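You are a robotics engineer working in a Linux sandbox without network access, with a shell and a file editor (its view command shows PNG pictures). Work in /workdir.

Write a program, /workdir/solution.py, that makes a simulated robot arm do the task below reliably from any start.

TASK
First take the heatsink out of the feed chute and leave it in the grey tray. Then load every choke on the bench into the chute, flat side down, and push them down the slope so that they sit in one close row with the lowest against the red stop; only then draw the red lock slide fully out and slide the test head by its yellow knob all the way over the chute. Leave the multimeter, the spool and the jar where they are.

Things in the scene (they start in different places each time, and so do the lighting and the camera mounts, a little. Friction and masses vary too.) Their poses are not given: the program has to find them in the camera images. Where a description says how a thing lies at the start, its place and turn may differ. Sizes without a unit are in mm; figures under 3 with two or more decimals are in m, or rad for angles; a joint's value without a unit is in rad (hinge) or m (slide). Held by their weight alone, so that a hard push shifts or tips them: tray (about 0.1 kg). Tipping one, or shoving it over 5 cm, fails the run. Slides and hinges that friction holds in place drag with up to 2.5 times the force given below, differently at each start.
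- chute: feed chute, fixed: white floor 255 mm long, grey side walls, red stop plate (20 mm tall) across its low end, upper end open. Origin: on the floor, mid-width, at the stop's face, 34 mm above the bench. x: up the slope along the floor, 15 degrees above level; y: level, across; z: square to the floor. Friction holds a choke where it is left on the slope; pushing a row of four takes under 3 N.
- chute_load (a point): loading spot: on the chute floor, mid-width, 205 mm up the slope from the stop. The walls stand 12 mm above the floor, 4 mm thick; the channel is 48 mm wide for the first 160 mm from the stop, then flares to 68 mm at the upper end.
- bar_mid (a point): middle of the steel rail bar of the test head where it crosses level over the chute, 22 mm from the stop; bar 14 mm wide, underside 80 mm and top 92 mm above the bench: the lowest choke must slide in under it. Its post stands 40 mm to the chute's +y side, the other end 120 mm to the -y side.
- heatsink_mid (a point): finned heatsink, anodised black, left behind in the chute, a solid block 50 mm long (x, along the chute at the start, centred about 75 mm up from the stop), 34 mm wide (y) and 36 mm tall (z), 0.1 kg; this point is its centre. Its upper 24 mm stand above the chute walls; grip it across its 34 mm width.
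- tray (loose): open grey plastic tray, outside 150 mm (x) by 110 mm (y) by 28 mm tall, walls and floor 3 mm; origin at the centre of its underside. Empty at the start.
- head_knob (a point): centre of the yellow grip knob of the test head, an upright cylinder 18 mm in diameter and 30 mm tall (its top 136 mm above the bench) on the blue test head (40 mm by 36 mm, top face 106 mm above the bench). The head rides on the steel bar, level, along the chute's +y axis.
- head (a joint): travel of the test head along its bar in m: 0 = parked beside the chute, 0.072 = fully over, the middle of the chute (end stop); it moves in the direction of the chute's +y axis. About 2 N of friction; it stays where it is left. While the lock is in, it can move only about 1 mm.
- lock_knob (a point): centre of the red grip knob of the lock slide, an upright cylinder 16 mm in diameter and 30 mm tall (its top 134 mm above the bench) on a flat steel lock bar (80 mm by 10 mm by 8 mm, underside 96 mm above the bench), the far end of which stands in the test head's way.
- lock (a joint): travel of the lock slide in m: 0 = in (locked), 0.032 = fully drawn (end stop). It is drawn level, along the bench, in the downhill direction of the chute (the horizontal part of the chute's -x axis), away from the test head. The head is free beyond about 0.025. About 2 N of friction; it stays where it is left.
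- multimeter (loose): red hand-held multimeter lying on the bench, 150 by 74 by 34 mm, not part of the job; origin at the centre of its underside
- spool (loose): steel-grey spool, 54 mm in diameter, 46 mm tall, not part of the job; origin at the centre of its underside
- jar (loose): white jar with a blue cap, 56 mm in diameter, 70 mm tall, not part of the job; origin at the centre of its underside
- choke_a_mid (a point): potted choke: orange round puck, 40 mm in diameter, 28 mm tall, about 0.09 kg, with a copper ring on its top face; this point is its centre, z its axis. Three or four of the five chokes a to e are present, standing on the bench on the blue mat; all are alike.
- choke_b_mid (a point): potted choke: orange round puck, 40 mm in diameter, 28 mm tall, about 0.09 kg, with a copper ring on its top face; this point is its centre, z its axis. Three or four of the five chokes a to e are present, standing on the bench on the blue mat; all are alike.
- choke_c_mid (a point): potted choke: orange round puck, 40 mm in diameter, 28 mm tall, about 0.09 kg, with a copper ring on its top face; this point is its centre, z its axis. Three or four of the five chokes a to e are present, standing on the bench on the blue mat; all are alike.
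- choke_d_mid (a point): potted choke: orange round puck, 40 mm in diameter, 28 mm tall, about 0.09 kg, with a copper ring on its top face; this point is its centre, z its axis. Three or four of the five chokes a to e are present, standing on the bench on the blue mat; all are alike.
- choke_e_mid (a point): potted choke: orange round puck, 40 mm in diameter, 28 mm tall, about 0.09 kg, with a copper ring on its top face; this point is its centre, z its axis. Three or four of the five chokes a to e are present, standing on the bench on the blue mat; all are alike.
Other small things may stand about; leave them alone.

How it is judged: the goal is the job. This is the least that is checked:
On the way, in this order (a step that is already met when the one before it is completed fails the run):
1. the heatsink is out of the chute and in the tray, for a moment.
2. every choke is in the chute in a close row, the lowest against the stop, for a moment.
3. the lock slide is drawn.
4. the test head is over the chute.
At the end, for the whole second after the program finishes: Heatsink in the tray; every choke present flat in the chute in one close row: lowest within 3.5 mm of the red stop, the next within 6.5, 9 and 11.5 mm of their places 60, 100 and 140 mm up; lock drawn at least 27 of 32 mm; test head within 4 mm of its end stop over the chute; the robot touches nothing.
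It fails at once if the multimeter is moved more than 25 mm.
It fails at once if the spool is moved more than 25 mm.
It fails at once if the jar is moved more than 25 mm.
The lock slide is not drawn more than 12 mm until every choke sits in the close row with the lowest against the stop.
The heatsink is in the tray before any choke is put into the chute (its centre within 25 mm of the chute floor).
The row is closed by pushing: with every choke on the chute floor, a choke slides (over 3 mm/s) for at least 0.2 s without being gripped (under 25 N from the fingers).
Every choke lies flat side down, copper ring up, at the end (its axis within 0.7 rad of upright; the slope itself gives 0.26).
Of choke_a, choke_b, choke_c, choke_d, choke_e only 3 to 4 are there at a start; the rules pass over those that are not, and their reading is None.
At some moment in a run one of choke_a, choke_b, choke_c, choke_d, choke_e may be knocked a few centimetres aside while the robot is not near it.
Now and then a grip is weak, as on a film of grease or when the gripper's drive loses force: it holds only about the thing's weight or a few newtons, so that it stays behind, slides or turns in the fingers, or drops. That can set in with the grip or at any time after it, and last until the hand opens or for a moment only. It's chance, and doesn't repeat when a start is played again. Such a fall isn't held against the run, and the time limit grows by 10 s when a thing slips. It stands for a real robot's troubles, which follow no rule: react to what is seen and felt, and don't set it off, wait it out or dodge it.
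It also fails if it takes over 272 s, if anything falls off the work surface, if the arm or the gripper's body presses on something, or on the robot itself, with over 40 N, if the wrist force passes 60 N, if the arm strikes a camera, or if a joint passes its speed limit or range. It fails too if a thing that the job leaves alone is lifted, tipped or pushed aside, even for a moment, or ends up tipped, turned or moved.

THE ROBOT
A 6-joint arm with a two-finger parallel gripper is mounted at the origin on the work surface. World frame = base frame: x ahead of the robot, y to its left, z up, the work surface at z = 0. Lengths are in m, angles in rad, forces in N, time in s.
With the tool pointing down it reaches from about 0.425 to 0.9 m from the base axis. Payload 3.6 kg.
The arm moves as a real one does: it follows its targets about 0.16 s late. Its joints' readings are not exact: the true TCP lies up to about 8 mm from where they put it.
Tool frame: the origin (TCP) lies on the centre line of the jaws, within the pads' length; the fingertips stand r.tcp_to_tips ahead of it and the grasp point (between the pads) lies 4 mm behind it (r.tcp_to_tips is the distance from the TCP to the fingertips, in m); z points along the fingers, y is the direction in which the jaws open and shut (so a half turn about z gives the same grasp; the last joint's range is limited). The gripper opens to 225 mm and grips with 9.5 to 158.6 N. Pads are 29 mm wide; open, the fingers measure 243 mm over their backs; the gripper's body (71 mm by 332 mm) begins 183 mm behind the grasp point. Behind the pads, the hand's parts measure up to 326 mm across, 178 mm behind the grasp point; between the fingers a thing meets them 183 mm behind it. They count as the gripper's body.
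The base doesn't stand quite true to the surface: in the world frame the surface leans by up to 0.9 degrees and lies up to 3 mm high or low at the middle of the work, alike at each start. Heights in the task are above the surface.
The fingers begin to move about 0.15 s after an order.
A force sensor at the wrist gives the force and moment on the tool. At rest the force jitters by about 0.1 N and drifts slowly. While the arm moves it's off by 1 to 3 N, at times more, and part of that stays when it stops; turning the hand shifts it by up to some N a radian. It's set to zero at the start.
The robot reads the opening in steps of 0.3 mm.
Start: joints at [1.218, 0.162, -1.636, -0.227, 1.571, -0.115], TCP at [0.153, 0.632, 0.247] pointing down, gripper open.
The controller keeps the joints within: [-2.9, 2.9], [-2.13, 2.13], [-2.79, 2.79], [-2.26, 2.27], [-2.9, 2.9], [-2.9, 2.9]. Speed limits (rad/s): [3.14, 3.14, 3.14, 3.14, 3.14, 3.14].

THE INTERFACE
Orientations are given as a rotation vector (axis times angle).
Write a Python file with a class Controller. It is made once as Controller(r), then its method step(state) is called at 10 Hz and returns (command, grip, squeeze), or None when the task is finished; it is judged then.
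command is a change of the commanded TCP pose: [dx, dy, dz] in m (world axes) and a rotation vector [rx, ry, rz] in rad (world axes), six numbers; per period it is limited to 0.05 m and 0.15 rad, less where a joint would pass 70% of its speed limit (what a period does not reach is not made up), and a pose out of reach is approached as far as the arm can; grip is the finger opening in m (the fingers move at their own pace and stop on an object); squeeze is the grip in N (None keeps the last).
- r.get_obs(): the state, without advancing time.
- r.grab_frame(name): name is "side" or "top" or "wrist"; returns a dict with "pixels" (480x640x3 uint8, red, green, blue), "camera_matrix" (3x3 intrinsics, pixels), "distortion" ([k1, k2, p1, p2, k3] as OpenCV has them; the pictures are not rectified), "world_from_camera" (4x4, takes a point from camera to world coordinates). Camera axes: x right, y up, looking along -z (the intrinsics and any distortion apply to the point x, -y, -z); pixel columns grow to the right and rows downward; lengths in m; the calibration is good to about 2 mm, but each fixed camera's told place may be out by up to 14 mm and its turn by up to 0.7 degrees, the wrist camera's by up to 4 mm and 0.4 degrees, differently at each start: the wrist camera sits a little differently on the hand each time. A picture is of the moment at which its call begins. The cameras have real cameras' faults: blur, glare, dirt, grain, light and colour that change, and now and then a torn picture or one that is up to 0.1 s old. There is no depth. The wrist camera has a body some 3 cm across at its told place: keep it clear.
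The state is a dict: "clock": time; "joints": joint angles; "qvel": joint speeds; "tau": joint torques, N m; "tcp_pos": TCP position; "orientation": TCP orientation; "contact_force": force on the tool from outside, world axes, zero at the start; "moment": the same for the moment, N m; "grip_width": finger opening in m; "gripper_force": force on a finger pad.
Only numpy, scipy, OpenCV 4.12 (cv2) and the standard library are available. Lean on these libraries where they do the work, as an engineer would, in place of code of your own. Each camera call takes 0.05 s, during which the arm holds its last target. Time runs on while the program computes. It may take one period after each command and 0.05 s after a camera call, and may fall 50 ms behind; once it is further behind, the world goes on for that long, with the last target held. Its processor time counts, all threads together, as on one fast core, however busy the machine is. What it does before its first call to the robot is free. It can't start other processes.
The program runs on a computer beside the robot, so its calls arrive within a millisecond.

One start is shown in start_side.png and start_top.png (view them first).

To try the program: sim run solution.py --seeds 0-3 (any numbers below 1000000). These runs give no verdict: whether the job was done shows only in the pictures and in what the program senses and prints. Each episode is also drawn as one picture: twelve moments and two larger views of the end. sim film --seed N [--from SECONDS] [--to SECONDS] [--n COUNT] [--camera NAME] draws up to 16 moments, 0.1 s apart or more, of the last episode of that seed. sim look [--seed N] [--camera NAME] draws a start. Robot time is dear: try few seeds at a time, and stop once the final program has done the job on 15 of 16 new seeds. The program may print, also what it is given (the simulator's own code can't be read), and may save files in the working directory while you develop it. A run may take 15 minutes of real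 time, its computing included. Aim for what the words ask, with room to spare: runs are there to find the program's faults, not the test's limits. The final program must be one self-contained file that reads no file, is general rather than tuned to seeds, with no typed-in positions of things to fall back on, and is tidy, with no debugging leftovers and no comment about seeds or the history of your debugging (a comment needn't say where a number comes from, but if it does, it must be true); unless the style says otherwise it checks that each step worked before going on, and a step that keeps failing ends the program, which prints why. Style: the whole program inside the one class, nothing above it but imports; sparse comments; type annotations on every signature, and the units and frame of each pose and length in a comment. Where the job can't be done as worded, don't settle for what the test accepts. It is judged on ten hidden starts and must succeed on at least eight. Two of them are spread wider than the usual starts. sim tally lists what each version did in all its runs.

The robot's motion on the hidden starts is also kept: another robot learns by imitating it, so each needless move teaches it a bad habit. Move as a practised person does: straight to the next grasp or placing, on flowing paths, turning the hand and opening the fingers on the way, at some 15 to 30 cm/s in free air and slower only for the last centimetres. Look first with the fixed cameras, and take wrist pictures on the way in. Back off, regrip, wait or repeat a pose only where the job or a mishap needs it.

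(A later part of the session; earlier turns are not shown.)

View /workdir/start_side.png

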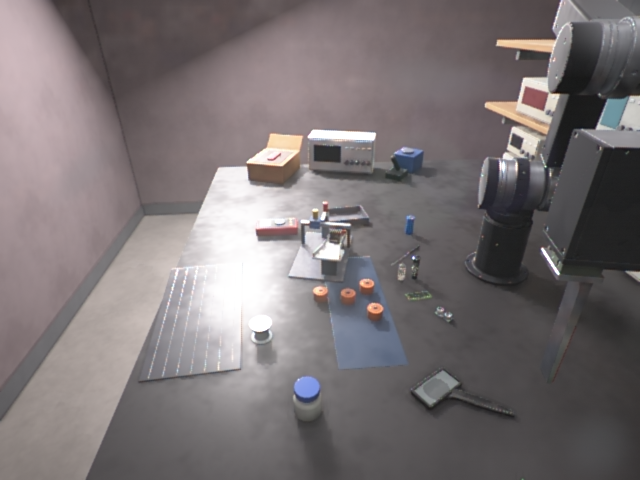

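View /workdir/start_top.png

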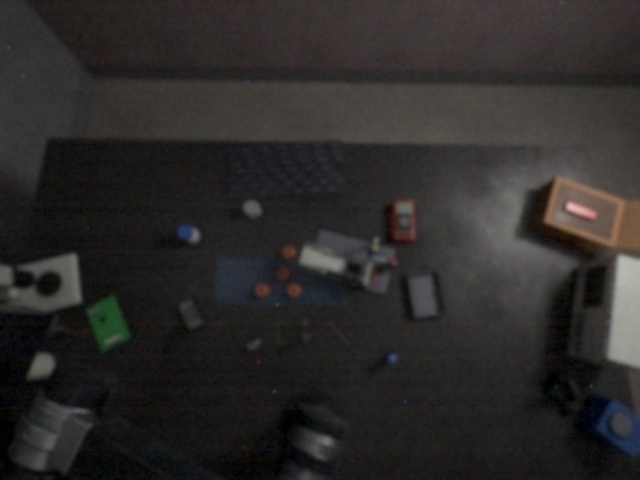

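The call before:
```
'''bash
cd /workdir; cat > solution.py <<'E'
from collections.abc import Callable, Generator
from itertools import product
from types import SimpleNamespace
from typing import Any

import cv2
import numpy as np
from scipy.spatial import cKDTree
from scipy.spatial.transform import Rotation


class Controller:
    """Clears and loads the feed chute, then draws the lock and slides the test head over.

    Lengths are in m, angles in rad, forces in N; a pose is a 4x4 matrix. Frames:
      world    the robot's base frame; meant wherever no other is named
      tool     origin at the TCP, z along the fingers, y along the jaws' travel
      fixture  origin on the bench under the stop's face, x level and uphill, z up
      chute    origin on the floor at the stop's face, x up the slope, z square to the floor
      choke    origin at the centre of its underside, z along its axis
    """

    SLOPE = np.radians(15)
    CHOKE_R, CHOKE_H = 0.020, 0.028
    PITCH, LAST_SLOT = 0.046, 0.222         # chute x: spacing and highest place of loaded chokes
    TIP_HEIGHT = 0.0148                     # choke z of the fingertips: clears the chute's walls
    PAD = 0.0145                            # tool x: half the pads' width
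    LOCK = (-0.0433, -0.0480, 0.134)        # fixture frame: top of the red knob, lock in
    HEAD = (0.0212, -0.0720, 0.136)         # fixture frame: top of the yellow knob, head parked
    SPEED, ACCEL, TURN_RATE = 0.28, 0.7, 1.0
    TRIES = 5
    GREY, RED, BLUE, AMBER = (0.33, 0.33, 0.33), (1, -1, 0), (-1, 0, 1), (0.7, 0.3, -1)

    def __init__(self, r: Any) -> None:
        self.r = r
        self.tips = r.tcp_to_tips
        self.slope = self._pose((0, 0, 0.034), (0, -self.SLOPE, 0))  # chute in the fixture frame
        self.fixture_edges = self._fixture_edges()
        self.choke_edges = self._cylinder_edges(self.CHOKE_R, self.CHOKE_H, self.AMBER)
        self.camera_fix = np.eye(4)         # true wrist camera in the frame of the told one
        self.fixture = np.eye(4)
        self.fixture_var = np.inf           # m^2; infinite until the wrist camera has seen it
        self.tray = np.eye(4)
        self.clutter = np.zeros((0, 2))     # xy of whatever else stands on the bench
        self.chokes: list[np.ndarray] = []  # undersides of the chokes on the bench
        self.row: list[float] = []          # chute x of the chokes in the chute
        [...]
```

View /workdir/pics/a.png

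```text
[1.855 0.449] 3 0.18 0.01 [0. 0. 0.] [0. 0. 0.] [0. 0. 0.]
[2.0365 0.2144] 3 0.17 0.01 [0. 0. 0.] [0. 0. 0.] [0. 0. 0.]
[1.961  0.3459] 3 0.17 0.01 [0. 0. 0.] [0. 0. 0.] [0.14 0.   0.  ]
[1.9894 0.388 ] 6 0.17 0.05 [0. 0. 0.] [0.38 0.   0.  ] [0. 0. 0.] [0. 0. 0.] [0.96 0.52 0.  ] [3.7  0.79 0.  ]
[2.0473 0.3799] 6 0.19 0.08 [0. 0. 0.] [0. 0. 0.] [ 0.51 -0.26  0.  ] [ 1.85 -1.31  0.  ] [ 5.12 -0.26  0.  ] [ 2.92 -0.52  0.  ]
[1.9073 0.3472] 3 0.17 0.02 [0.38 0.   0.  ] [ 0.51 -0.26  0.  ] [0. 0. 0.]
[1.7963 0.3648] 4 0.17 0.03 [0. 0. 0.] [0. 0. 0.] [0. 0. 0.] [ 4.57 -1.57  0.  ]
[1.657  0.1758] 3 0.16 0.02 [ 0.27 -0.26  0.  ] [0. 0. 0.] [0. 0. 0.]
[1.9262 0.3267] 6 0.16 0.08 [0.26 0.52 0.  ] [ 0.78 -0.79  0.  ] [5.72 0.26 0.  ] [0. 0. 0.] [3.63 0.26 0.  ] [ 0.6  -0.26  0.  ]
[2.0055 0.3075] 6 0.17 0.06 [0. 0. 0.] [0. 0. 0.] [0. 0. 0.] [0.38 0.   0.  ] [ 1.7  -1.83  0.  ] [4.98 0.   0.  ]
[2.071  0.3168] 6 0.17 0.06 [0. 0. 0.] [0. 0. 0.] [0. 0. 0.] [ 0.51 -0.26  0.  ] [5.55 0.52 0.  ] [ 2.94 -1.05  0.  ]
[1.8793 0.3651] 6 0.17 0.09 [0. 0. 0.] [0. 0. 0.] [ 0.51 -0.26  0.  ] [5.64 0.26 0.  ] [3.31 0.79 0.  ] [ 5.82 -0.79  0.  ]
[1.9444 0.3905] 6 0.17 0.08 [0.38 0.   0.  ] [0.71 0.   0.  ] [ 0.26 -0.52  0.  ] [5.49 0.26 0.  ] [5.64 0.26 0.  ] [ 1.52 -1.57  0.  ]
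[1.8841 0.4105] 5 0.17 0.05 [0. 0. 0.] [ 0.13 -0.26  0.  ] [0.38 0.   0.  ] [0. 0. 0.] [ 5.1  -0.26  0.  ]
[1.2336 0.2829] 4 0.17 0.13 [ 2.71 -0.52  0.2 ] [ 4.27 -0.79  0.  ] [2.37 0.   0.  ] [ 5.24 -0.52  0.  ]
[1.998  0.2999] 3 0.16 0.01 [0. 0. 0.] [0. 0. 0.] [0. 0. 0.]
[1.8716 0.3065] 4 0.17 0.02 [0. 0. 0.] [0.14 0.   0.  ] [0. 0. 0.] [0. 0. 0.]
[1.9708 0.356 ] 6 0.16 0.06 [0. 0. 0.] [0. 0. 0.] [0. 0. 0.] [ 5.07 -1.31  0.  ] [ 5.36 -1.31  0.  ] [0. 0. 0.]
[1.8268 0.374 ] 5 0.16 0.02 [0. 0. 0.] [0. 0. 0.] [0. 0. 0.] [0.26 0.52 0.  ] [0.26 0.52 0.  ]
[1.849 0.389] 6 0.16 0.06 [0. 0. 0.] [0. 0. 0.] [2.12 0.26 0.  ] [0. 0. 0.] [0. 0. 0.] [ 2.72 -1.83  0.  ]
[1.9126 0.4051] 6 0.16 0.03 [0. 0. 0.] [0. 0. 0.] [0. 0. 0.] [0.86 0.   0.  ] [ 0.95 -1.31  0.  ] [0. 0. 0.]
[1.9177 0.4056] 5 0.17 0.05 [ 0.78 -0.79  0.  ] [0.46 0.   0.  ] [0. 0. 0.] [0. 0. 0.] [5.72 0.26 0.  ]
[2.0605 0.3113] 3 0.17 0.01 [0. 0. 0.] [0. 0. 0.] [0. 0. 0.]
[1.9482 0.5005] 6 0.17 0.16 [0. 0. 0.] [0.26 0.52 0.  ] [ 3.33 -1.05  0.  ] [ 0.51 -0.26  0.  ] [ 5.07 -0.26  0.  ] [ 5.07 -0.26  0.  ]
[1.8931 0.3365] 6 0.16 0.05 [0. 0. 0.] [0. 0. 0.] [0. 0. 0.] [0. 0. 0.] [5.17 0.   0.  ] [ 1.62 -1.57  0.  ]
[2.0314 0.3345] 6 0.16 0.1 [32.97  0.   -0.25] [0. 0. 0.] [0.38 0.   0.  ] [ 5.82 -0.79  0.  ] [ 5.74 -0.52  0.  ] [5.07 0.   0.  ]
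[2.0168 0.3773] 4 0.17 0.02 [0.38 0.   0.  ] [0. 0. 0.] [0. 0. 0.] [0. 0. 0.]
[2.0102 0.3213] 4 0.16 0.03 [ 0.51 -0.26  0.  ] [0. 0. 0.] [0. 0. 0.] [ 5.33 -0.26  0.  ]
[2.0204 0.2848] 5 0.16 0.02 [0. 0. 0.] [0. 0. 0.] [0. 0. 0.] [0. 0. 0.] [ 0.24 -0.26  0.  ]
[1.9396 0.5352] 6 0.16 0.06 [0. 0. 0.] [0. 0. 0.] [0.38 0.   0.  ] [5.07 0.   0.  ] [0. 0. 0.] [4.74 0.   0.  ]
[1.9954 0.442 ] 6 0.16 0.06 [0. 0. 0.] [0. 0. 0.] [0. 0. 0.] [0. 0. 0.] [ 3.02 -1.57  0.  ] [ 5.12 -0.26  0.  ]
```

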